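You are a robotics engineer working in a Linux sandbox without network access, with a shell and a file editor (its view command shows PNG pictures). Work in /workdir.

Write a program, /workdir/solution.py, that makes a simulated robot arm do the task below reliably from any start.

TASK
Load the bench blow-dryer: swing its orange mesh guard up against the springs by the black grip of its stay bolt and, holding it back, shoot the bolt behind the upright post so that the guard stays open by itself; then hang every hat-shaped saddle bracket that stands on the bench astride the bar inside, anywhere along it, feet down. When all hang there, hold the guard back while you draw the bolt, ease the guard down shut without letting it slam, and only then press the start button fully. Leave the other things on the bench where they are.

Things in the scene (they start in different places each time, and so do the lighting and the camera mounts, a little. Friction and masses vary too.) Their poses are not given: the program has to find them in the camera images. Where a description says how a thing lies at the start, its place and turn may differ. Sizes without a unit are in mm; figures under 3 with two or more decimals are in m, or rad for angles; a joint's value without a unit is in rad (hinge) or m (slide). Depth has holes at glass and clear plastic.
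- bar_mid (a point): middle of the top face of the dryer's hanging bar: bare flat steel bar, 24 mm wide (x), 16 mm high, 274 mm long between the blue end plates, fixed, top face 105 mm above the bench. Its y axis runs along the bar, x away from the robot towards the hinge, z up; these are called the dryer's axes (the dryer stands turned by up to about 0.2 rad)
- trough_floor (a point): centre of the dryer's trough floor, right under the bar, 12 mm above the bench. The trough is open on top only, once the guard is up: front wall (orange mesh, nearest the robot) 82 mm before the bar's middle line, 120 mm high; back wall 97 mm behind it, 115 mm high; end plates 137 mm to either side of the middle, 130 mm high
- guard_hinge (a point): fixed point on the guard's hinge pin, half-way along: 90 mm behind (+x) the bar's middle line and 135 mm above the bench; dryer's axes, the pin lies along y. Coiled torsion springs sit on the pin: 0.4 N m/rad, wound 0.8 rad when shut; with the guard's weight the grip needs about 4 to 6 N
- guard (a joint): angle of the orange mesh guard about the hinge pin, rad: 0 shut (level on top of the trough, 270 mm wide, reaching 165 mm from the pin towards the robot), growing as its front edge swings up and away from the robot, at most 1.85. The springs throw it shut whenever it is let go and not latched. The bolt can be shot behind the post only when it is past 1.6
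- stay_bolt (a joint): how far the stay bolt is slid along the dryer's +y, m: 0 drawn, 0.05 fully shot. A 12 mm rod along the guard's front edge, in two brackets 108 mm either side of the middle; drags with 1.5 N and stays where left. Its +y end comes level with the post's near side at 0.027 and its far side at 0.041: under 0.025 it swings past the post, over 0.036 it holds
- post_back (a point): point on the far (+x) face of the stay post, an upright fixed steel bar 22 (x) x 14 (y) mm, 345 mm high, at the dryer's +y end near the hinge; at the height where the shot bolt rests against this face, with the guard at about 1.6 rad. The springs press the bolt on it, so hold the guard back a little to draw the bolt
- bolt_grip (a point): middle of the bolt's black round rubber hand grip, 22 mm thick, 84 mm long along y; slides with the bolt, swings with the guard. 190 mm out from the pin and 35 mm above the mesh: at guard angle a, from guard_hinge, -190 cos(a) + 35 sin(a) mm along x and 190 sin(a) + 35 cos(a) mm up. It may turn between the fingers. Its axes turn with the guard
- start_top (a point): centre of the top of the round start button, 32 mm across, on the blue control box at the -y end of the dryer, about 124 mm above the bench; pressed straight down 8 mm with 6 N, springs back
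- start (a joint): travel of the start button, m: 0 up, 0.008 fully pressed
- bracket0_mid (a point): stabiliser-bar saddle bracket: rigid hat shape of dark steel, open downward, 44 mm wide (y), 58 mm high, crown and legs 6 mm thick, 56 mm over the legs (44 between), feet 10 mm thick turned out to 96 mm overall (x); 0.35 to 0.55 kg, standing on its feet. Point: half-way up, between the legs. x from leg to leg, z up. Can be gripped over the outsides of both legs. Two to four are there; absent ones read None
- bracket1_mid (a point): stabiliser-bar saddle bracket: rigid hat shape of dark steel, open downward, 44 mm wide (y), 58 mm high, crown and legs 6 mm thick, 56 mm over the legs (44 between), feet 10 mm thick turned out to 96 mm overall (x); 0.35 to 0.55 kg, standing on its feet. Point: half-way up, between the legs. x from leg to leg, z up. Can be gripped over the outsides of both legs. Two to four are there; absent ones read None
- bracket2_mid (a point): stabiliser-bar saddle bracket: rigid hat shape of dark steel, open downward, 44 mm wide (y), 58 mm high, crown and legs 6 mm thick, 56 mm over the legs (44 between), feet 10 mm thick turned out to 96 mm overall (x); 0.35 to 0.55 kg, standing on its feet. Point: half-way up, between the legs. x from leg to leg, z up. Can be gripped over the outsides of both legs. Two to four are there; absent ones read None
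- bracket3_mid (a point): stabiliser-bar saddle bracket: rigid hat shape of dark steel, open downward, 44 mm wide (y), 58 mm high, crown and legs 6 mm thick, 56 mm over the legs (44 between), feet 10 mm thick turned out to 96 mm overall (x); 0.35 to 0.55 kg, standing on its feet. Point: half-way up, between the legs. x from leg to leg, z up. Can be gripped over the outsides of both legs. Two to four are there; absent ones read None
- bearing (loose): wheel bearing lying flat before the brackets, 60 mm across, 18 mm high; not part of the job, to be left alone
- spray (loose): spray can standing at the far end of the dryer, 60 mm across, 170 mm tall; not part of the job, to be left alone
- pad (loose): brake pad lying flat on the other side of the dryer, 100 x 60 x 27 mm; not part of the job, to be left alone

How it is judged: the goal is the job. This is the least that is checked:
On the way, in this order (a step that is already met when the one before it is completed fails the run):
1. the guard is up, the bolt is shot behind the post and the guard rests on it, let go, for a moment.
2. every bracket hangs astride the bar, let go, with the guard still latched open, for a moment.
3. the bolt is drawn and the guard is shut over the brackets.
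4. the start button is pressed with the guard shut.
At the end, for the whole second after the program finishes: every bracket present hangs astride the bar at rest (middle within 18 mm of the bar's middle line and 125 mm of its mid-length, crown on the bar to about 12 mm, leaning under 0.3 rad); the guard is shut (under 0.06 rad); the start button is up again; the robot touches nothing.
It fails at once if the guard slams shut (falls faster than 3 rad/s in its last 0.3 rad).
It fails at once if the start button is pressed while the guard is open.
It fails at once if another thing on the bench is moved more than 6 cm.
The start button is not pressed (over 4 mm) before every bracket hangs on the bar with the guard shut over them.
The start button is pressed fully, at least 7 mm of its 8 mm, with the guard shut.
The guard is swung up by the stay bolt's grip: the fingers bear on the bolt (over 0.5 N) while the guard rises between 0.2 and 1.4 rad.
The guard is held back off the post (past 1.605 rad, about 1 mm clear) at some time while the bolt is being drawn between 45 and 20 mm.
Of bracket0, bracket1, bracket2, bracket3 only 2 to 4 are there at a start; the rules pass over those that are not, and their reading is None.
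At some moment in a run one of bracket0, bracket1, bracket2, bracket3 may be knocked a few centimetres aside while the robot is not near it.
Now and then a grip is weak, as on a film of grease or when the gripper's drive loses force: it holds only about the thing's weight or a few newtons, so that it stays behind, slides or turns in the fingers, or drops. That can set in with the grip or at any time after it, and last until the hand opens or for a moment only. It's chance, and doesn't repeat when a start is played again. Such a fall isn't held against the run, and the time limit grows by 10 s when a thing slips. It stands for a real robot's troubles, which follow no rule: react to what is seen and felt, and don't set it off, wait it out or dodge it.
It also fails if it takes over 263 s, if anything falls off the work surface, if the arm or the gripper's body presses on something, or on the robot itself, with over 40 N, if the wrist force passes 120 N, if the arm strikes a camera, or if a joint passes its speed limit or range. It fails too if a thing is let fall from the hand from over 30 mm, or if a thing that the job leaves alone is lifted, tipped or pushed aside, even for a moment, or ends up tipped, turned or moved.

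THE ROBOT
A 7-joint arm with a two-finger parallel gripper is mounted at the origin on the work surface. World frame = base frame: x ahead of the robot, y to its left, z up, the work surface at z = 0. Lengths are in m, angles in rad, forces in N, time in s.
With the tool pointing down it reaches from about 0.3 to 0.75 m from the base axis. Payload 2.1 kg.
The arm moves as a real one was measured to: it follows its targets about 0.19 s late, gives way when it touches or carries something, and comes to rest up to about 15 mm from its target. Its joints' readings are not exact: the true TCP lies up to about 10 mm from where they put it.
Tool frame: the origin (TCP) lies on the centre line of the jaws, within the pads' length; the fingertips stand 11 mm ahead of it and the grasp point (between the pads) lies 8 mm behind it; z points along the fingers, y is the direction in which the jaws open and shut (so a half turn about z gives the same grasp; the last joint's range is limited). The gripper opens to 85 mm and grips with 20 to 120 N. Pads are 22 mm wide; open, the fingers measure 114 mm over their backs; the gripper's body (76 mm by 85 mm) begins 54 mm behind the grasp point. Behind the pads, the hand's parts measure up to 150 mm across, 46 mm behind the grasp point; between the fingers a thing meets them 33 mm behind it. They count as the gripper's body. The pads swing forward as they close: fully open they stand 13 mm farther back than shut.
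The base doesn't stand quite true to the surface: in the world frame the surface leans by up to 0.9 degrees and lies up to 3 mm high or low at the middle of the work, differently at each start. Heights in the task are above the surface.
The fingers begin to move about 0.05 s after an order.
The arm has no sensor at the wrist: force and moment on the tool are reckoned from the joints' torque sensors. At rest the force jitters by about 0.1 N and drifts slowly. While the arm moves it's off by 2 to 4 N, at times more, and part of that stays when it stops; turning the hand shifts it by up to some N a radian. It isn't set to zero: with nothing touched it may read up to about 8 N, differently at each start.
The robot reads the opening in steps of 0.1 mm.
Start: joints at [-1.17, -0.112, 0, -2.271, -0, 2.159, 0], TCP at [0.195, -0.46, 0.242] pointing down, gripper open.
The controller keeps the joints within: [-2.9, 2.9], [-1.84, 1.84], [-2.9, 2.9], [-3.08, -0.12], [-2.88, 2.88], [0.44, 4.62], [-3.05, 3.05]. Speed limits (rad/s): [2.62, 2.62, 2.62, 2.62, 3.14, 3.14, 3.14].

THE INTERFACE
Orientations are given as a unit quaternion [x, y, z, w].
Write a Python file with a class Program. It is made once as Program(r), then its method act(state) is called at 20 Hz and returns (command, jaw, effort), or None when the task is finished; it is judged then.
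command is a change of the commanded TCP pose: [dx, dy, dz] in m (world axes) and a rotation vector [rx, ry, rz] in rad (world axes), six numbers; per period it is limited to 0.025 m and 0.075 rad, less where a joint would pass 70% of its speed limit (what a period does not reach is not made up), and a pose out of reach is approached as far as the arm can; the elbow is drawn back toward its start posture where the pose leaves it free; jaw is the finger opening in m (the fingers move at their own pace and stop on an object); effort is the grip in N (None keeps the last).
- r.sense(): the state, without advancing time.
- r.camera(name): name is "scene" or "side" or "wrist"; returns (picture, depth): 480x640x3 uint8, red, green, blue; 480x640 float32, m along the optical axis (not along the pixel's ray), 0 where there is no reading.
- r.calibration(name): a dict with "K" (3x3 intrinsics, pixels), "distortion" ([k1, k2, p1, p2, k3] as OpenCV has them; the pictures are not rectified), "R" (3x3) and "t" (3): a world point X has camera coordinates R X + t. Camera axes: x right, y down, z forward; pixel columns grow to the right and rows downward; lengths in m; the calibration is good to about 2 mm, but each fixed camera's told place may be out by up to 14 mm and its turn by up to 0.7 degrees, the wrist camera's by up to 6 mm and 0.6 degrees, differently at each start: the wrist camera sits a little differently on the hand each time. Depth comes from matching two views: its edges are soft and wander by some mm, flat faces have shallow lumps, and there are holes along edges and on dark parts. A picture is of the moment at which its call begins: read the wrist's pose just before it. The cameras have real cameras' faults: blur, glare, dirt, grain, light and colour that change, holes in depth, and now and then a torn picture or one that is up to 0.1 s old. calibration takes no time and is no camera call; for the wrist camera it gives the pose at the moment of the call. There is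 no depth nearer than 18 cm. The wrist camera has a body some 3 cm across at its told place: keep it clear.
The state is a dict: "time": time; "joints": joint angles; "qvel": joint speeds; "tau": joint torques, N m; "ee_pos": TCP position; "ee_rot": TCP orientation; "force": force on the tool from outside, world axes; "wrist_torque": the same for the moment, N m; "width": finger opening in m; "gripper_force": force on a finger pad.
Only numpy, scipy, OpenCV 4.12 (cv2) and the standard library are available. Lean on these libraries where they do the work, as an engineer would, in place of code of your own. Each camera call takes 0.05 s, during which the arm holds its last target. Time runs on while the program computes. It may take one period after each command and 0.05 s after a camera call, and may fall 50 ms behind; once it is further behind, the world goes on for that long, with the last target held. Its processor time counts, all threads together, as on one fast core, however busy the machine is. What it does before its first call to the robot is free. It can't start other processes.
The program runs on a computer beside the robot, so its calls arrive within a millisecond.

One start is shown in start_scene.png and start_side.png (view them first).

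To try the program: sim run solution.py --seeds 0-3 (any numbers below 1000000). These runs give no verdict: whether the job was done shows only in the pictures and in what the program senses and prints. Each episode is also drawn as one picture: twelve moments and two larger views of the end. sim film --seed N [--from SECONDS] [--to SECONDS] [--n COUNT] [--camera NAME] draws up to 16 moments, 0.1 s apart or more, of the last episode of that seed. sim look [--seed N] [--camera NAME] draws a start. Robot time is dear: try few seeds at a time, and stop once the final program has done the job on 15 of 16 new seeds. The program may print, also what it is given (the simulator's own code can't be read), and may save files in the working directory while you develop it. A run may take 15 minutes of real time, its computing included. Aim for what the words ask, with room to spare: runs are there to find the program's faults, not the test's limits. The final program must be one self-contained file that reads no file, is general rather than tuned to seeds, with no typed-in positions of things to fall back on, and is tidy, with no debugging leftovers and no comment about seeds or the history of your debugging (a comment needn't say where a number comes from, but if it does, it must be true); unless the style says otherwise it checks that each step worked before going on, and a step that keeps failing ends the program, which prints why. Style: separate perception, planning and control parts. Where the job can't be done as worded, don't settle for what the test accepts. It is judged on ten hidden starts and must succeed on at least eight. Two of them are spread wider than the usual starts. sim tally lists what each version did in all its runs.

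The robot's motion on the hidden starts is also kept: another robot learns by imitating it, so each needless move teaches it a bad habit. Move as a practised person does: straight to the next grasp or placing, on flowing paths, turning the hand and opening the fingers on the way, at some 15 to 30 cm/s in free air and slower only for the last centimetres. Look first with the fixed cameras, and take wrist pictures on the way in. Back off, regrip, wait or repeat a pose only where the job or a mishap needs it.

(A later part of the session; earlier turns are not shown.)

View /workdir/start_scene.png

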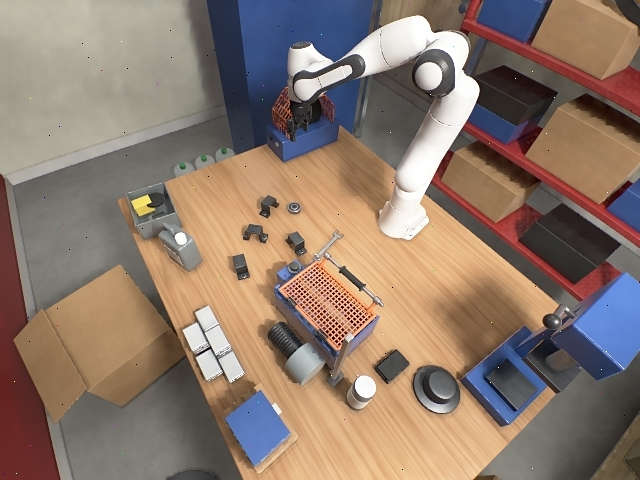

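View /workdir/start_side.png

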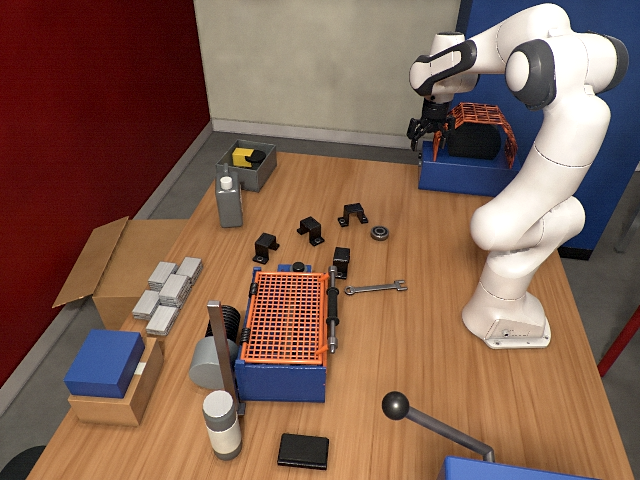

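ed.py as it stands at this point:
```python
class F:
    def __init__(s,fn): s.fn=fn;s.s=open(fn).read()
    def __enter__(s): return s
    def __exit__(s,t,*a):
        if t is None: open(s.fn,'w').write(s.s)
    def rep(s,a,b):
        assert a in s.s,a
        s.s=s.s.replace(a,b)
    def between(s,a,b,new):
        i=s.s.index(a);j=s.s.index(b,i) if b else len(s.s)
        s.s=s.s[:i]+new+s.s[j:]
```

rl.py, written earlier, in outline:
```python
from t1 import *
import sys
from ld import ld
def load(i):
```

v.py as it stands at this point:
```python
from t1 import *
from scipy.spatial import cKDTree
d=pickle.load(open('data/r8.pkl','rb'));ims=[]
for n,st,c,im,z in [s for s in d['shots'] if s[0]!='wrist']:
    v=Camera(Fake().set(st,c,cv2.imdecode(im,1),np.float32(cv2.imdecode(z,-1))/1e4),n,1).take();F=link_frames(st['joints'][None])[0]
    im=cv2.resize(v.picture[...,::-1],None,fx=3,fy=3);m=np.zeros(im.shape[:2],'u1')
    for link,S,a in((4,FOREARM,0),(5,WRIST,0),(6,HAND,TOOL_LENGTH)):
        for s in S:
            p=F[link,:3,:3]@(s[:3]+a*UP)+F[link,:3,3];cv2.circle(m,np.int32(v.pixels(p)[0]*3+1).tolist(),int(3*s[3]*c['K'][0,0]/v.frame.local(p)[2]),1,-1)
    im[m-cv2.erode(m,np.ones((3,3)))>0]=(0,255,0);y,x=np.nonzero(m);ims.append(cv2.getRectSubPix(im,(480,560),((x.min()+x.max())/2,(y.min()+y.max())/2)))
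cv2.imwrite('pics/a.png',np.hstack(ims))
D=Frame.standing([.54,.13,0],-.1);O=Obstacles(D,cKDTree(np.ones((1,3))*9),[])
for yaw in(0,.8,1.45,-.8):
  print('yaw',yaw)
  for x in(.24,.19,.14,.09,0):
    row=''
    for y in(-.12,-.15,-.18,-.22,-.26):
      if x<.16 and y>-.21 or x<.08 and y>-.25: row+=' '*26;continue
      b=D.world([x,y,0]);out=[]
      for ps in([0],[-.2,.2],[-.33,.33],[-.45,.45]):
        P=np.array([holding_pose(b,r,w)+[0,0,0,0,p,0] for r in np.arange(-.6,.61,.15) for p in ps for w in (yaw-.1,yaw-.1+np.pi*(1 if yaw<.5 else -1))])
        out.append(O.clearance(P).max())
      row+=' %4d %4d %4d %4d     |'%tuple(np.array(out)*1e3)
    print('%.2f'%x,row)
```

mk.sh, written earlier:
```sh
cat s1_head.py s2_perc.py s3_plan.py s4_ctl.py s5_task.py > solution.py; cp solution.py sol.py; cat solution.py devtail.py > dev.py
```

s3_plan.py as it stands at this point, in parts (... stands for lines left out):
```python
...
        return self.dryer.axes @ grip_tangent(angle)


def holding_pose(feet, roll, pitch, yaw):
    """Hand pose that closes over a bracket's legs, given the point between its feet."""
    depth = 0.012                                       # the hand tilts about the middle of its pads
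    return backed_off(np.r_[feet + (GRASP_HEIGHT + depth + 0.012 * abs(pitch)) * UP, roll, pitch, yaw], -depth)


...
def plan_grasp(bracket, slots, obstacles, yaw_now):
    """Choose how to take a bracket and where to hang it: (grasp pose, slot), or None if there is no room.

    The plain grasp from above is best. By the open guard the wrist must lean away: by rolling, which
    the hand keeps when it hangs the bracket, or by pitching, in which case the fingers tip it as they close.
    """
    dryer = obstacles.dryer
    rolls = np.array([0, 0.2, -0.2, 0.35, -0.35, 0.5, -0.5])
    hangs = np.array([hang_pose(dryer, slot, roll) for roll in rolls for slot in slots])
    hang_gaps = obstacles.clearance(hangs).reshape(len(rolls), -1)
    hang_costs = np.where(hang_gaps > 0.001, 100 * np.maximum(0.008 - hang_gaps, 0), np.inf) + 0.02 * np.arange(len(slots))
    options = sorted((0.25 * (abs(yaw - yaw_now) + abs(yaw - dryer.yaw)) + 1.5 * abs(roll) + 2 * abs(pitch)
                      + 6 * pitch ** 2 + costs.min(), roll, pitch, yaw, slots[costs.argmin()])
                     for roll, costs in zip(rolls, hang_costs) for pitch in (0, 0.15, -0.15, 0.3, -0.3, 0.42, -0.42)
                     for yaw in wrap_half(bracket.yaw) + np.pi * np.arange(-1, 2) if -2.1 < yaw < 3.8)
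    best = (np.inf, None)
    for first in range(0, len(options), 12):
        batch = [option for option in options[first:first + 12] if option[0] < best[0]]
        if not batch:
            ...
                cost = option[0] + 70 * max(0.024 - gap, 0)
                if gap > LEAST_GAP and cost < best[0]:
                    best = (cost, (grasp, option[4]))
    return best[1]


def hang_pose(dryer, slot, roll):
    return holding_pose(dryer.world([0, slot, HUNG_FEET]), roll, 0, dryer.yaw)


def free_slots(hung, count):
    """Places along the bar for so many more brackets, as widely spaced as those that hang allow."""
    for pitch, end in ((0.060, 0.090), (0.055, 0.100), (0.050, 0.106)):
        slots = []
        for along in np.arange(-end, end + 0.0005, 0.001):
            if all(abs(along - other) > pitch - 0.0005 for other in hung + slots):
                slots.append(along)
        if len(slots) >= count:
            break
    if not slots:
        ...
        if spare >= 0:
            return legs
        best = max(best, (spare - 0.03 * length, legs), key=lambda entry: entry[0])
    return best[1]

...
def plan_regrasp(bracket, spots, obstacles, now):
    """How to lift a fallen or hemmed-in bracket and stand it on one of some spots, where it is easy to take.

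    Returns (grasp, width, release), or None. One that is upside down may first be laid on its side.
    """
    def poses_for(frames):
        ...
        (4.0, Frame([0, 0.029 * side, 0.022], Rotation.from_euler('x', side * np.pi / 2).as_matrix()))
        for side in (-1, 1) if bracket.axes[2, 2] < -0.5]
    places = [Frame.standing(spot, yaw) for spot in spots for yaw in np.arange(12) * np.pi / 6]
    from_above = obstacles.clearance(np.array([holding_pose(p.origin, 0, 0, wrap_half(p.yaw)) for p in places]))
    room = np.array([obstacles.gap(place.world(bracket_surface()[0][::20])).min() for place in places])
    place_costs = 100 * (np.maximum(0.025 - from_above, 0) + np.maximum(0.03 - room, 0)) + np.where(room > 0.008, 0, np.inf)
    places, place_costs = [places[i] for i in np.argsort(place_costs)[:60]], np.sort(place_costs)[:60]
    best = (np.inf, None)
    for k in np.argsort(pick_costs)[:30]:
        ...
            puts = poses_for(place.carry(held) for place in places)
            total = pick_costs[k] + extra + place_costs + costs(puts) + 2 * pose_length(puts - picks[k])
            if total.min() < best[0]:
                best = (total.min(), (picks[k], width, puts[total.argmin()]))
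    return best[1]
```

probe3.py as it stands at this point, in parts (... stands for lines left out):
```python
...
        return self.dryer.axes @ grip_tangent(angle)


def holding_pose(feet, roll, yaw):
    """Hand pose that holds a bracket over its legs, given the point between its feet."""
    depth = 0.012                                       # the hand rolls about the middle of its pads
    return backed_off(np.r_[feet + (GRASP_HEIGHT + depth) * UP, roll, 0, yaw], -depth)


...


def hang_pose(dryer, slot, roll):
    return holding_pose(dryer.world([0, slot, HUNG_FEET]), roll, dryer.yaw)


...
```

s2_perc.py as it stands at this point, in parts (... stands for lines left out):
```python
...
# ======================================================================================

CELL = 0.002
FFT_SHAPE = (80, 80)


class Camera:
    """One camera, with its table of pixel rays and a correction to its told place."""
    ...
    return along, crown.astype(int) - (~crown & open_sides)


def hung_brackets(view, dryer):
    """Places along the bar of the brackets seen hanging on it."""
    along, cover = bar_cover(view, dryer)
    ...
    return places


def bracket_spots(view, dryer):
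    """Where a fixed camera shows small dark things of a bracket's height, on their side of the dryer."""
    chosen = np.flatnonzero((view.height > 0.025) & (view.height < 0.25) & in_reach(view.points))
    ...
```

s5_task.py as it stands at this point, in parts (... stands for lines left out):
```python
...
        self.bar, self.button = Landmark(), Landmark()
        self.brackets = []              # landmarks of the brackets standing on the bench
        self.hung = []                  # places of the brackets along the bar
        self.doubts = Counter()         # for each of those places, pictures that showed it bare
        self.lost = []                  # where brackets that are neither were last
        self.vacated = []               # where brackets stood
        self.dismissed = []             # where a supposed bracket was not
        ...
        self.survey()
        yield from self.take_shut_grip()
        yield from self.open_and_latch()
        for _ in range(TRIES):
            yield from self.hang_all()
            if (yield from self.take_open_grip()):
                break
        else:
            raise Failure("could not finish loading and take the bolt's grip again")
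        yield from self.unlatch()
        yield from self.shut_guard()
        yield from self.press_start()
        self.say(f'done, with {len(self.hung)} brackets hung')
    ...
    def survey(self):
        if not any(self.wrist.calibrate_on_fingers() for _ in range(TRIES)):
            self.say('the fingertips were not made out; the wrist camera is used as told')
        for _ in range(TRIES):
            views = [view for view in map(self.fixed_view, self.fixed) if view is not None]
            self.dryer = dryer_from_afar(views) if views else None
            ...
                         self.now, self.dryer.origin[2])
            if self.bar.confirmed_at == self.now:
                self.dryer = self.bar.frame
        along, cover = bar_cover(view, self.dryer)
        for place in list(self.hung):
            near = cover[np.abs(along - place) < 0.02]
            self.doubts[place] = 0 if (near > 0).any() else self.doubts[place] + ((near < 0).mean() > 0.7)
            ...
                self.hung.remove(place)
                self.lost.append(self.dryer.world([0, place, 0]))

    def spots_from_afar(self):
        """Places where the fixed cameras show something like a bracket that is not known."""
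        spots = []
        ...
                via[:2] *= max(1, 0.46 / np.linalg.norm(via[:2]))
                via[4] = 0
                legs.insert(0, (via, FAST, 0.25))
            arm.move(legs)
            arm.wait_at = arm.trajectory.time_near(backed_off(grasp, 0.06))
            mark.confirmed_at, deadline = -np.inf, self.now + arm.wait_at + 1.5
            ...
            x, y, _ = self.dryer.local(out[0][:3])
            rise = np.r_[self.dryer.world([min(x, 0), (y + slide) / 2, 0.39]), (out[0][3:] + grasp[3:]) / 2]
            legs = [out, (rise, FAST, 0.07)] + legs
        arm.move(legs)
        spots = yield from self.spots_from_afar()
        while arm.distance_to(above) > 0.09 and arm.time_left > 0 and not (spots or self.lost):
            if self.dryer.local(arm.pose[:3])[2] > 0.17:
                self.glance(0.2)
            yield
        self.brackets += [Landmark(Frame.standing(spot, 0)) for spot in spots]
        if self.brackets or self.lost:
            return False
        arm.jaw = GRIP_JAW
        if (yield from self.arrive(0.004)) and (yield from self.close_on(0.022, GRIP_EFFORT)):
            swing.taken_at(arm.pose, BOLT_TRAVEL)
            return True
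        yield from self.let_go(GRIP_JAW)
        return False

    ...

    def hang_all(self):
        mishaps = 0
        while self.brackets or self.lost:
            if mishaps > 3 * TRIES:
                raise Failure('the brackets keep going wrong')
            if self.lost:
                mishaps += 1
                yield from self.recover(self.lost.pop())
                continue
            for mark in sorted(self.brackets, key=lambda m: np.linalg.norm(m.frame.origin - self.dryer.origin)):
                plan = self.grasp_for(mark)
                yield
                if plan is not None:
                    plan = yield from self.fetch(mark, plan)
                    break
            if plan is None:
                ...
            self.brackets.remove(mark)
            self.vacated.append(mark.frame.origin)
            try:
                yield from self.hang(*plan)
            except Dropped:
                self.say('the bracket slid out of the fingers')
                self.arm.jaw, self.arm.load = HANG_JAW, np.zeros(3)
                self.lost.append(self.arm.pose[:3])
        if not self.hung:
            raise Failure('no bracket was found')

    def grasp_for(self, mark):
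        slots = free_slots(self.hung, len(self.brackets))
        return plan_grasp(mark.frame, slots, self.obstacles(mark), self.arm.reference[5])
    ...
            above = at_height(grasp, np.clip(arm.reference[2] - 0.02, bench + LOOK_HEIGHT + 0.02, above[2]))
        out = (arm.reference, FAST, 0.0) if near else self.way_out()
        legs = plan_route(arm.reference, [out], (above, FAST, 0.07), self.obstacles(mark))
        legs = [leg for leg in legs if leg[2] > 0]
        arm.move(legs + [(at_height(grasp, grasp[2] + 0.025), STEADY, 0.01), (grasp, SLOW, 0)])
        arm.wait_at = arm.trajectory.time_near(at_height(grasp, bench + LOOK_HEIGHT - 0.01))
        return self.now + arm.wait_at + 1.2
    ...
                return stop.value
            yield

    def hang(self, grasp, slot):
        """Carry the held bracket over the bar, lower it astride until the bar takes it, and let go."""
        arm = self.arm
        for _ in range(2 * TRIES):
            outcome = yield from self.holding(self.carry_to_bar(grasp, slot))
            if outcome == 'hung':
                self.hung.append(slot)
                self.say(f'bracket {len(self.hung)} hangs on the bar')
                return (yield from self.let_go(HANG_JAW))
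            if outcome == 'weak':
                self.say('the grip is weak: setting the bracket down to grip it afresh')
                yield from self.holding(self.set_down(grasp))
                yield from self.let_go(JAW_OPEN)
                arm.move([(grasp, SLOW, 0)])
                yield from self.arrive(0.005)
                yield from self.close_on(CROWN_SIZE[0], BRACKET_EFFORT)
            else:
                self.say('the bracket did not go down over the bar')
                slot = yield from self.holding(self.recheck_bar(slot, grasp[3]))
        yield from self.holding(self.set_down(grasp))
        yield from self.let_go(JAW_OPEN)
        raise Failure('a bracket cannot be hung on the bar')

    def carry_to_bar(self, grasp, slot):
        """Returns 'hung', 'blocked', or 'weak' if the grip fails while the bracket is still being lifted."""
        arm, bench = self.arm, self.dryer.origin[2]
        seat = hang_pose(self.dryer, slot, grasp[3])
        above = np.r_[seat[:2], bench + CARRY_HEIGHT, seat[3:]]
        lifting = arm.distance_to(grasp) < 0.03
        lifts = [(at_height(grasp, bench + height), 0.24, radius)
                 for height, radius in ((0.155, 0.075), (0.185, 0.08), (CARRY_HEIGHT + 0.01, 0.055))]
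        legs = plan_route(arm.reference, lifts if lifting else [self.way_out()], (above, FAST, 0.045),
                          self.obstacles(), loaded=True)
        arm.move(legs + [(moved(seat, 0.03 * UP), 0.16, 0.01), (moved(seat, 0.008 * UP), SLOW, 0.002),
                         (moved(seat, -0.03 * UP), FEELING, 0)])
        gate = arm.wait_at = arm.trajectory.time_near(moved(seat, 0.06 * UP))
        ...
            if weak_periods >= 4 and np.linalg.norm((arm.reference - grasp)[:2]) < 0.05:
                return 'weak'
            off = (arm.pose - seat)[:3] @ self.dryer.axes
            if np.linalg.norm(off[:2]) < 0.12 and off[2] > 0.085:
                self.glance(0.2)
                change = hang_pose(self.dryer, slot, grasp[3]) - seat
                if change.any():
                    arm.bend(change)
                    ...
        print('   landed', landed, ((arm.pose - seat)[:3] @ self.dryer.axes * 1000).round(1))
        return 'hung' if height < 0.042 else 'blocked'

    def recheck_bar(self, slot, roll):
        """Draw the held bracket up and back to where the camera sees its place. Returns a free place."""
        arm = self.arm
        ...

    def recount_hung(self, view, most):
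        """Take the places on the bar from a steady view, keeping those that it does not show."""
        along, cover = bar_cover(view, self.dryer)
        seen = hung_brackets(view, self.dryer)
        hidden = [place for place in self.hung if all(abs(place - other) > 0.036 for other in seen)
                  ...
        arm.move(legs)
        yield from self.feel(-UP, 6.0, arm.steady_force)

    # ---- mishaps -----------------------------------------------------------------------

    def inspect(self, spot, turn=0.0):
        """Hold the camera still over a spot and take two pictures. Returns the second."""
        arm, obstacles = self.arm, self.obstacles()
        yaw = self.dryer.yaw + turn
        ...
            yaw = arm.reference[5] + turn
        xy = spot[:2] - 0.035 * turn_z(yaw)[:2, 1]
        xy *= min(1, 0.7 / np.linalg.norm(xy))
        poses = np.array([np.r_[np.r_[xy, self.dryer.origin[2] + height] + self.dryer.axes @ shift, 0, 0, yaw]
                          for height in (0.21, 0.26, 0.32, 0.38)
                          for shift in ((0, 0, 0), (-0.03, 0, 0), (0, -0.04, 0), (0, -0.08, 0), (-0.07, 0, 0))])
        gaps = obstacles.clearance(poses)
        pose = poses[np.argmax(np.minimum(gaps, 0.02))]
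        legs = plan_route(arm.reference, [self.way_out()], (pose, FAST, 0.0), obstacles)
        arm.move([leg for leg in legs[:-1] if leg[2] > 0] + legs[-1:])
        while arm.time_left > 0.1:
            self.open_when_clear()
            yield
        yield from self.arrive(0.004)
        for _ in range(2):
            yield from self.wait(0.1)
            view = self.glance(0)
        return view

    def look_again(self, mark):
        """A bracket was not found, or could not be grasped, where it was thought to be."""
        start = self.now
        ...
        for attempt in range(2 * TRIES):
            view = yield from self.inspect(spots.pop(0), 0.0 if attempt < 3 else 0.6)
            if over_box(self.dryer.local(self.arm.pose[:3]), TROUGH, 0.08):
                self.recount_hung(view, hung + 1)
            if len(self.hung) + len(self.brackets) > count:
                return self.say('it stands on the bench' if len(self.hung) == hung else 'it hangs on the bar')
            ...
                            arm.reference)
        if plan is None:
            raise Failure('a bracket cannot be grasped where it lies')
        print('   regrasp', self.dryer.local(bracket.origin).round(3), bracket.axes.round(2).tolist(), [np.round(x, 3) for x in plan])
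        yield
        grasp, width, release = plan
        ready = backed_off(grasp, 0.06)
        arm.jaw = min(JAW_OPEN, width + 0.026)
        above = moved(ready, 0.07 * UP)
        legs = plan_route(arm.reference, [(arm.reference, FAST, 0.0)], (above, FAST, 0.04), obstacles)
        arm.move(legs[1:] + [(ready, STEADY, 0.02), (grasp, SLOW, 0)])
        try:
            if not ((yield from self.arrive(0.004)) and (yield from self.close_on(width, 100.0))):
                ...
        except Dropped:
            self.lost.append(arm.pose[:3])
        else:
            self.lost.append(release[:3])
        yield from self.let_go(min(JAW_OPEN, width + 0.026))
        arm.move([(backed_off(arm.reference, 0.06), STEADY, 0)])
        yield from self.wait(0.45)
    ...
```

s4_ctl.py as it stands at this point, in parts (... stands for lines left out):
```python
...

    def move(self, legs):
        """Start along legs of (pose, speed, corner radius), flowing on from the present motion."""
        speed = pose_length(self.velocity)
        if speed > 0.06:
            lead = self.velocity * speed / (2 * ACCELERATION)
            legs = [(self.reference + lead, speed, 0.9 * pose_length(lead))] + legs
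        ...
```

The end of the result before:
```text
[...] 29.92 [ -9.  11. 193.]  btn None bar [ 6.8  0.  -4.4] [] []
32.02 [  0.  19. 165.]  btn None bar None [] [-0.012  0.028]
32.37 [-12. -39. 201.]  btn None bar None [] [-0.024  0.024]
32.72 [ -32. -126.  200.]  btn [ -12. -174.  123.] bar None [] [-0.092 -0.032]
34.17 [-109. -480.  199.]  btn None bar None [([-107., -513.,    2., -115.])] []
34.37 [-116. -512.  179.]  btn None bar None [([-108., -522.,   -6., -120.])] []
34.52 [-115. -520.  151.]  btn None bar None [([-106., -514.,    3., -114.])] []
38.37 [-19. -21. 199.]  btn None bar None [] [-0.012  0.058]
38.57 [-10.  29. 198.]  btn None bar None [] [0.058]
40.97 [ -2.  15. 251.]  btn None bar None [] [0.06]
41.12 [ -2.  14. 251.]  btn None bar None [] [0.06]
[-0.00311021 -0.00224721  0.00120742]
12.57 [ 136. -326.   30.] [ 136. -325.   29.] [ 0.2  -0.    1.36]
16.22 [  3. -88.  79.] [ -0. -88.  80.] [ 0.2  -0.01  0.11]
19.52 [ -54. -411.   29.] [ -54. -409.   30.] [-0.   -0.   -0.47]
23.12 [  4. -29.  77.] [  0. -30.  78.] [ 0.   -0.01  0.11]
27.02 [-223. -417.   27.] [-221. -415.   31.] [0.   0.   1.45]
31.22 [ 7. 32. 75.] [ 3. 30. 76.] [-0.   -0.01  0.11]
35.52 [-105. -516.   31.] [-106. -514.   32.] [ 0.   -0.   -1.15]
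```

```bash
cd /workdir; python3 - <<'E'
from ed import F
with F('s3_plan.py') as f:
    f.rep("def holding_pose(feet, roll, pitch, yaw):","def holding_pose(feet, roll, yaw):")
    f.rep("the hand tilts about","the hand rolls about")
    f.rep("(GRASP_HEIGHT + depth + 0.012 * abs(pitch)) * UP, roll, pitch, yaw]","(GRASP_HEIGHT + depth) * UP, roll, 0, yaw]")
    f.rep('''By the open guard the wrist must lean away: by rolling, which
    the hand keeps when it hangs the bracket, or by pitching, in which case the fingers tip it as they close.''','''By the open guard the wrist has to lean away, so the hand rolls,
    and it keeps that roll when it hangs the bracket.''')
    f.rep("0.5, -0.5])","0.5, -0.5, 0.62, -0.62])")
    f.between("    options = sorted((0.25","    best = (np.inf, None)",'''    options = sorted((0.25 * (abs(yaw - yaw_now) + abs(yaw - dryer.yaw)) + 1.5 * abs(roll) + costs.min(),
                      roll, yaw, slots[costs.argmin()]) for roll, costs in zip(rolls, hang_costs)
                     for yaw in wrap_half(bracket.yaw) + np.pi * np.arange(-1, 2) if -2.1 < yaw < 3.8)
''')
    f.between("    for first in range(0, len(options), 12)","    return best[1]",'''    grasps = np.array([holding_pose(bracket.origin, roll, yaw) for _, roll, yaw, _ in options])
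    for (cost, _, _, slot), grasp, gap in zip(options, grasps, obstacles.clearance(grasps)):
        if gap > LEAST_GAP and cost + 70 * max(0.024 - gap, 0) < best[0]:
            way_up = np.array([at_height(grasp, grasp[2] + rise) for rise in (0.04, 0.08, 0.125, 0.17)])
            gap = min(gap, obstacles.clearance(way_up).min())
            cost += 70 * max(0.024 - gap, 0)
            if gap > LEAST_GAP and cost < best[0]:
                best = (cost, (grasp, slot))
''')
    f.rep("HUNG_FEET]), roll, 0, dryer.yaw)","HUNG_FEET]), roll, dryer.yaw)")
    f.rep("holding_pose(p.origin, 0, 0, wrap","holding_pose(p.origin, 0, wrap")
    f.between("def free_slots","        slots = []",'''def free_slots(hung, count):
    """Places along the bar for so many more brackets, as widely spaced as those that hang allow.

    Of four, the first three are hung closer, so that a place is left even if one gets knocked along.
    """
    spacings = ((0.060, 0.090), (0.055, 0.098), (0.052, 0.103), (0.050, 0.107), (0.048, 0.110), (0.046, 0.112))
    for pitch, end in spacings[count > 1 and count + len(hung) > 3:]:
''')
    f.rep("Returns (grasp, width, release), or None. One that is upside down may first be laid on its side.","Returns (grasp, width, release, the bracket's new frame), or None.\n    One that is upside down may first be laid on its side.")
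    f.rep("(picks[k], width, puts[total.argmin()]))","(picks[k], width, puts[total.argmin()], places[total.argmin()].carry(rest)))")
with F('s2_perc.py') as f:
    f.between("def hung_brackets","def bracket_spots",'''def bar_as_expected(view, dryer, hung):
    """Whether a view, at some age, shows level brackets at the given places and none elsewhere."""
    along, cover = bar_cover(view, dryer)
    drift = view.drift(view.frame.origin)[:3] @ dryer.axes[:, 1]
    for age in Landmark.AGES:
        distance = np.abs(along[:, None] + age * drift - np.r_[hung, np.inf]).min(1)
        if ((cover > 0) & (distance > 0.028) | (cover < 0) & (distance < 0.016)).sum() < 2:
            return all(hung_lean(view, dryer, place - age * drift) < MOST_LEAN for place in hung)
    return False


def hung_lean(view, dryer, place):
    """How far the bracket at a place on the bar leans across it; 0 if it does not show."""
    pts = dryer.local(view.points[np.abs(view.height - BAR_TOP - 0.01) < 0.03])
    pts = pts[(np.abs(pts[:, 0]) < 0.016) & (np.abs(pts[:, 1] - place) < 0.01)]
    if len(pts) < 40 or np.ptp(pts[:, 0]) < 0.028:
        return 0.0
    slopes = (np.polyfit(pts[side, 0], pts[side, 2], 1)[0] for side in (pts[:, 0] < 0.003, pts[:, 0] > -0.003))
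    return np.arctan(min(map(abs, slopes)))


def hung_brackets(view, dryer):
    """Places along the bar of the brackets seen hanging on it."""
    along, cover = bar_cover(view, dryer)
    covered, width = np.flatnonzero(cover > 0), CROWN_SIZE[1]
    places = []
    for run in np.split(covered, np.flatnonzero(np.diff(covered) > 2) + 1):
        if len(run) < 4:
            continue
        first, last = along[run[0]] - 0.001, along[run[-1]] + 0.001
        count = max(1, round((last - first) / width))
        ends_before, ends_after = (cover[max(run[0] - 3, 0):run[0]] < 0).any(), (cover[run[-1]:run[-1] + 4] < 0).any()
        if ends_before and ends_after or abs(last - first - count * width) < 0.007:
            places += [first + (last - first) * (k + 0.5) / count for k in range(count)]
        elif ends_before or ends_after:
            places += [first + width * (k + 0.5) if ends_before else last - width * (k + 0.5) for k in range(count)]
    return places


''')
    f.rep("FFT_SHAPE = (80, 80)\n","FFT_SHAPE = (80, 80)\nMOST_LEAN = 0.18                    # of a bracket that hangs properly\n")
with F('s5_task.py') as f:
    f.rep("        self.doubts = Counter()         # for each of those places, pictures that showed it bare\n","        self.bar_in_doubt = False       # a picture has shown them otherwise\n")
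    f.between("        along, cover = bar_cover(view, self.dryer)\n        for place in list","    def spots_from_afar",'''        if self.bar.confirmed_at > 0 and not self.bar_in_doubt and not bar_as_expected(view, self.dryer, self.hung):
            self.say('the brackets on the bar are not as they were left')
            self.bar_in_doubt = True

''')
    f.rep("not (spots or self.lost):","not (spots or self.bar_in_doubt):")
    f.rep("        if self.brackets or self.lost:\n            return False","        if self.brackets or self.bar_in_doubt:\n            return False")
    f.rep('''        while self.brackets or self.lost:
''','''        while self.brackets or self.lost or self.bar_in_doubt:
''')
    f.rep('''                yield from self.recover(self.lost.pop())
                continue
''','''                yield from self.recover(self.lost.pop())
                continue
            if not self.brackets:
                mishaps += 1
                yield from self.check_bar()
                continue
''')
    f.rep('''            try:
                yield from self.hang(*plan)
            except Dropped:
''','''            try:
                if not (yield from self.hang(*plan)):
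                    mishaps += 1
                    self.brackets.append(Landmark(mark.frame))
            except Dropped:
''')
    f.between("    def hang(self","    def carry_to_bar",'''    def hang(self, grasp, slot):
        """Hang the held bracket on the bar and let go. False if it had to be put back on the bench."""
        arm, blocked = self.arm, 0
        for _ in range(2 * TRIES):
            outcome = yield from self.holding(self.carry_to_bar(grasp, slot))
            if outcome == 'hung':
                self.hung.append(slot)
                self.say(f'bracket {len(self.hung)} hangs on the bar')
                yield from self.let_go(HANG_JAW)
                return True
            if outcome == 'weak':
                self.say('the grip is weak: setting the bracket down to grip it afresh')
                yield from self.holding(self.put_back(grasp))
                yield from self.let_go(JAW_OPEN)
                arm.move([(grasp, SLOW, 0)])
                yield from self.arrive(0.005)
                yield from self.close_on(CROWN_SIZE[0], BRACKET_EFFORT)
                continue
            if outcome == 'blocked':
                self.say('the bracket did not go down over the bar')
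                blocked += 1
                if blocked == 3:
                    break
            slot = yield from self.holding(self.recheck_slot(slot, grasp[3]))
        yield from self.holding(self.put_back(grasp))
        yield from self.let_go(JAW_OPEN)
        return False

''')
    f.rep('''"""Returns 'hung', 'blocked', or 'weak' if the grip fails while the bracket is still being lifted."""''','''"""Carry the held bracket over the bar and lower it astride until the bar takes it.

        Returns 'hung'; 'blocked' if it lands too high; 'unsure' if the hung ones have shifted;
        or 'weak' if the grip fails while the bracket is still being lifted.
        """''')
    f.rep("        legs = plan_route(arm.reference, lifts if lifting else [self.way_out()], (above, FAST, 0.045),\n                          self.obstacles(), loaded=True)\n        arm.move(legs + [",
          "        legs = plan_route(arm.reference, lifts if lifting else [self.way_out()], (above, FAST, 0.045),\n                          self.obstacles(), loaded=True)\n        arm.move(legs + [")
    f.rep('''            if np.linalg.norm(off[:2]) < 0.12 and off[2] > 0.085:
                self.glance(0.2)
''','''            if np.linalg.norm(off[:2]) < (0.17 if self.hung else 0.12) and off[2] > 0.085:
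                self.glance(0.2)
                if self.bar_in_doubt:
                    return 'unsure'
''')
    f.between("    def recheck_bar","    # ---- mishaps",'''    def recheck_slot(self, slot, roll):
        """Hold the bracket where the camera sees its place on the bar. Returns the nearest free place."""
        arm = self.arm
        pose = hang_pose(self.dryer, slot - 0.085 + 0.1 * roll, roll)
        pose[2] = self.dryer.origin[2] + CARRY_HEIGHT + 0.06
        arm.move([self.way_out(), (pose, FAST, 0)])
        self.recount_hung((yield from self.steady_view()))
        return min(free_slots(self.hung, len(self.brackets) + 1), key=lambda place: abs(place - slot))

    def put_back(self, grasp):
        """Set the held bracket down where it was taken."""
        arm = self.arm
        legs = []
        if np.linalg.norm((arm.reference - grasp)[:2]) > 0.06:
            above = at_height(grasp, self.dryer.origin[2] + CARRY_HEIGHT)
            legs = plan_route(arm.reference, [self.way_out()], (above, FAST, 0.05), self.obstacles(), loaded=True)
        low = at_height(grasp, np.clip(arm.reference[2], grasp[2] + 0.012, grasp[2] + 0.04))
        arm.move(legs + [(low, 0.22, 0.005), (moved(grasp, 0.01 * UP), 0.12, 0.004), (moved(grasp, -0.008 * UP), FEELING, 0)])
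        yield from self.wait(arm.time_left, lambda: arm.time_left < 1.2)
        yield from self.feel(-UP, 7.0, arm.steady_force)

''')
    f.rep('''    def inspect(self''','''    def steady_view(self):
        """Let the hand come to rest and take two pictures. Returns the second."""
        yield from self.arrive(0.004)
        for _ in range(2):
            yield from self.wait(0.15)
            view = self.glance(0)
        return view

    def recount_hung(self, view):
        """Take the places on the bar from a steady view. Any bracket that has left it counts as lost."""
        along, cover = bar_cover(view, self.dryer)
        seen, count = hung_brackets(view, self.dryer), len(self.hung)
        unseen = [place for place in self.hung if all(abs(place - other) > 0.036 for other in seen)]
        hidden = [place for place in unseen if not (cover[np.abs(along - place) < 0.014] < 0).any()]
        self.hung = seen + hidden[:max(count - len(seen), 0)]
        self.leaning = [place for place in seen if hung_lean(view, self.dryer, place) > MOST_LEAN]
        self.lost += [self.dryer.world([0, place, 0]) for place in unseen if place not in hidden][:count - len(self.hung)]
        self.bar_in_doubt = False
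        print('   recount', np.round(seen, 3), np.round(self.hung, 3), self.leaning)

    def check_bar(self):
        """With the hand empty, look at the hung brackets, and seat afresh any that leans."""
        arm = self.arm
        self.recount_hung((yield from self.inspect(self.dryer.world([0, np.mean(self.hung or [0]), 0]))))
        for place in self.leaning[:1]:
            self.say('a hung bracket leans: seating it afresh')
            seat = moved(hang_pose(self.dryer, place, 0), 0.006 * UP)
            arm.jaw = JAW_OPEN
            arm.move([(at_height(seat, self.dryer.origin[2] + CARRY_HEIGHT), FAST, 0.04),
                      (moved(seat, 0.05 * UP), STEADY, 0.01), (seat, 0.06, 0)])
            if (yield from self.arrive(0.004)):
                yield from self.close_on(CROWN_SIZE[0], BRACKET_EFFORT)
                arm.move([(moved(seat, 0.008 * UP), SLOW, 0)])
                yield from self.arrive(0.003)
            yield from self.let_go(JAW_OPEN)
            self.bar_in_doubt = True

    def inspect(self''')
    f.rep('''"""Hold the camera still over a spot and take two pictures. Returns the second."""''','''"""Bring the camera over a spot. Returns a steady view of it."""''')
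    f.between("        yield from self.arrive(0.004)\n        for _ in range(2):\n            yield from self.wait(0.1)\n            view","    def look_again","        return (yield from self.steady_view())\n\n")
    f.rep("        poses = np.array([np.r_[np.r_[xy, self.dryer.origin[2] + height]","        lowest = 0.32 if over_box(self.dryer.local(spot), TROUGH) else 0.21\n        poses = np.array([np.r_[np.r_[xy, self.dryer.origin[2] + height]")
    f.rep("for height in (0.21, 0.26, 0.32, 0.38)","for height in np.arange(lowest, 0.4, 0.055)")
    f.rep("self.recount_hung(view, hung + 1)","self.recount_hung(view)")
    f.rep("self.bar_in_doubt = False       # a picture has shown them otherwise\n","self.bar_in_doubt = False       # a picture has shown them otherwise\n        self.leaning = []               # those of them that were seen to lean\n")
    f.rep("not (spots or self.bar_in_doubt):","not (spots or self.bar_in_doubt):")
    f.rep("        grasp, width, release = plan\n","        grasp, width, release, result = plan\n")
    f.rep("for x in plan])","for x in plan[:3]])")
    f.rep("            self.lost.append(release[:3])\n","            if result.axes[2, 2] > 0.9:\n                self.brackets.append(Landmark(result))\n            else:\n                self.lost.append(result.origin)\n")
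    f.rep("        for _ in range(TRIES):\n            yield from self.hang_all()","        for _ in range(TRIES):\n            yield from self.hang_all()")
    f.rep("        if not self.hung:\n            raise Failure('no bracket was found')\n","")
    f.rep("        yield from self.unlatch()\n","        if not self.hung:\n            raise Failure('no bracket was found')\n        yield from self.unlatch()\n")
    f.rep("        legs = [leg for leg in legs if leg[2] > 0]\n        arm.move(legs + [(at_h","        arm.move(legs + [(at_h")
    f.rep("arm.move([leg for leg in legs[:-1] if leg[2] > 0] + legs[-1:])","arm.move(legs)")
    f.rep("arm.move(legs[1:] + [(ready","arm.move(legs + [(ready")
with F('s4_ctl.py') as f:
    f.rep("        speed = pose_length(self.velocity)\n        if speed","        legs = [leg for leg in legs[:-1] if pose_length(leg[0] - self.reference) > 0.002] + legs[-1:]\n        speed = pose_length(self.velocity)\n        if speed")
with F('s1_head.py') as f: f.rep("Counter, ","")
E
sh mk.sh; cat > v.py <<'E'
from rl import *
for i,hs in((21,[(16.2,-.09),(23.1,-.03),(31.2,.03)]),(23,[(16.1,-.09),(24,-.03),(32.9,.03),(43,.09)])):
  d,D,V=load(i)
  for v in V:
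    if v.n=='wrist' and 9<v.t<47 and over_box(D.local(v.st['ee_pos']),TROUGH,.08):
        h=[y for t,y in hs if t<v.t];t=time.process_time();ok=bar_as_expected(v,D,h);t=time.process_time()-t
        print('%.1f'%v.t,ok,''.join('_.#'[c+1] for c in bar_cover(v,D)[1]),np.round(hung_brackets(v,D),3),np.round([hung_lean(v,D,y) for y in hung_brackets(v,D)],2),round(t,3))
E
OMP_NUM_THREADS=1 python3 v.py
```

```text
9.2 True ................................................................. [] [] 0.002
9.6 True ................................................................# [] [] 0.002
9.9 True .._.__....................................................__#.... [] [] 0.002
10.3 True _______________________________.................................. [] [] 0.001
10.6 True ................................................................. [] [] 0.002
10.8 True ................................................................. [] [] 0.002
14.3 False ##............................................................... [] [] 0.002
14.5 True ................................................................. [] [] 0.002
14.7 True ................................................................. [] [] 0.002
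14.9 True ................................................................. [] [] 0.002
15.1 True ................................................................. [] [] 0.002
17.0 True ...############.................................................. [-0.094] [0.] 0.004
17.4 True ###########...................................................... [-0.108] [0.] 0.003
21.4 True #__...############............................................... [-0.082] [0.] 0.003
21.6 True ..........######_................................................ [-0.089] [0.02] 0.003
21.8 True ................................................................. [] [] 0.002
23.9 True .............###...#############................................. [-0.028] [0.] 0.004
24.3 True ......##########....###########.................................. [-0.086 -0.028] [0. 0.] 0.004
24.6 True ..############....############................................... [-0.098 -0.034] [0. 0.] 0.004
29.5 True .................##__..############__._.___.._._................. [-0.014] [0.01] 0.003
29.7 True ...........................#######.______________..._............ [-0.017] [0.] 0.003
29.9 True ......................................__..______________________. [] [] 0.003
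32.0 True ........................########.############..................._ [-0.012  0.028] [0.04 0.01] 0.004
32.4 True ..............##....############.############.................... [] [] 0.005
32.7 True __.#############...###########................................... [-0.092 -0.032] [0. 0.] 0.005
33.1 True .._###........................................................... [] [] 0.004
38.4 False ...........................#####._.......############............ [-0.025  0.058] [0.   0.06] 0.002
38.6 False .........................................############............ [0.058] [0.04] 0.002
38.8 False ..................................................###............ [] [] 0.002
41.0 False ..........................................###########..........__ [0.06] [0.57] 0.002
41.1 False ..........................................###########..........__ [0.06] [0.58] 0.002
9.1 True ................................................................. [] [] 0.002
9.4 True ................................................................. [] [] 0.001
9.8 True ................................................................. [] [] 0.002
10.1 True ................................................................. [] [] 0.002
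10.5 True ................................................................. [] [] 0.002
14.4 True ................................................................. [] [] 0.002
14.6 True _................................................................ [] [] 0.002
14.8 True ................................................................. [] [] 0.002
17.0 True ....############................................................. [-0.09] [0.] 0.003
17.3 True ....############................................................. [-0.09] [0.] 0.003
22.5 True _...############................................................. [-0.09] [0.] 0.003
22.7 True ............####._............................................... [-0.089] [0.02] 0.003
22.9 True ................................................................. [] [] 0.002
24.9 True ...........#####...###########................................... [-0.032] [0.] 0.003
25.3 True ____############...############.................................. [-0.09 -0.03] [0. 0.] 0.004
25.6 True ....##########................................................... [-0.094] [0.] 0.004
31.4 True ...........##########..#############............................. [-0.066 -0.012] [0.01 0.01] 0.003
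31.6 True .........................########................................ [] [] 0.003
31.8 True ...............................................................__ [] [] 0.002
33.8 True ............................###....###########.................__ [0.032] [0.] 0.004
34.1 True ...............#...############...############................... [-0.03  0.03] [0.   0.01] 0.005
34.5 True ..############..#############.................................... [-0.098 -0.04 ] [0.   0.01] 0.005
41.5 True ............................###__.############................... [0.03] [0.01] 0.004
41.7 True ........................................########................. [] [] 0.004
41.9 True ................................................................. [] [] 0.003
43.9 True ...........................................####..############.... [0.09] [0.01] 0.004
44.1 True ............................................###.#############.... [] [] 0.004
44.3 True .............................................#..#..........#..... [] [] 0.004
44.5 True .............................##...############..############.._.. [0.03  0.086] [0.02 0.01] 0.004
44.7 True .......................########.._############._.###########_.___ [-0.029  0.03   0.088] [0.01 0.   0.01] 0.004
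```

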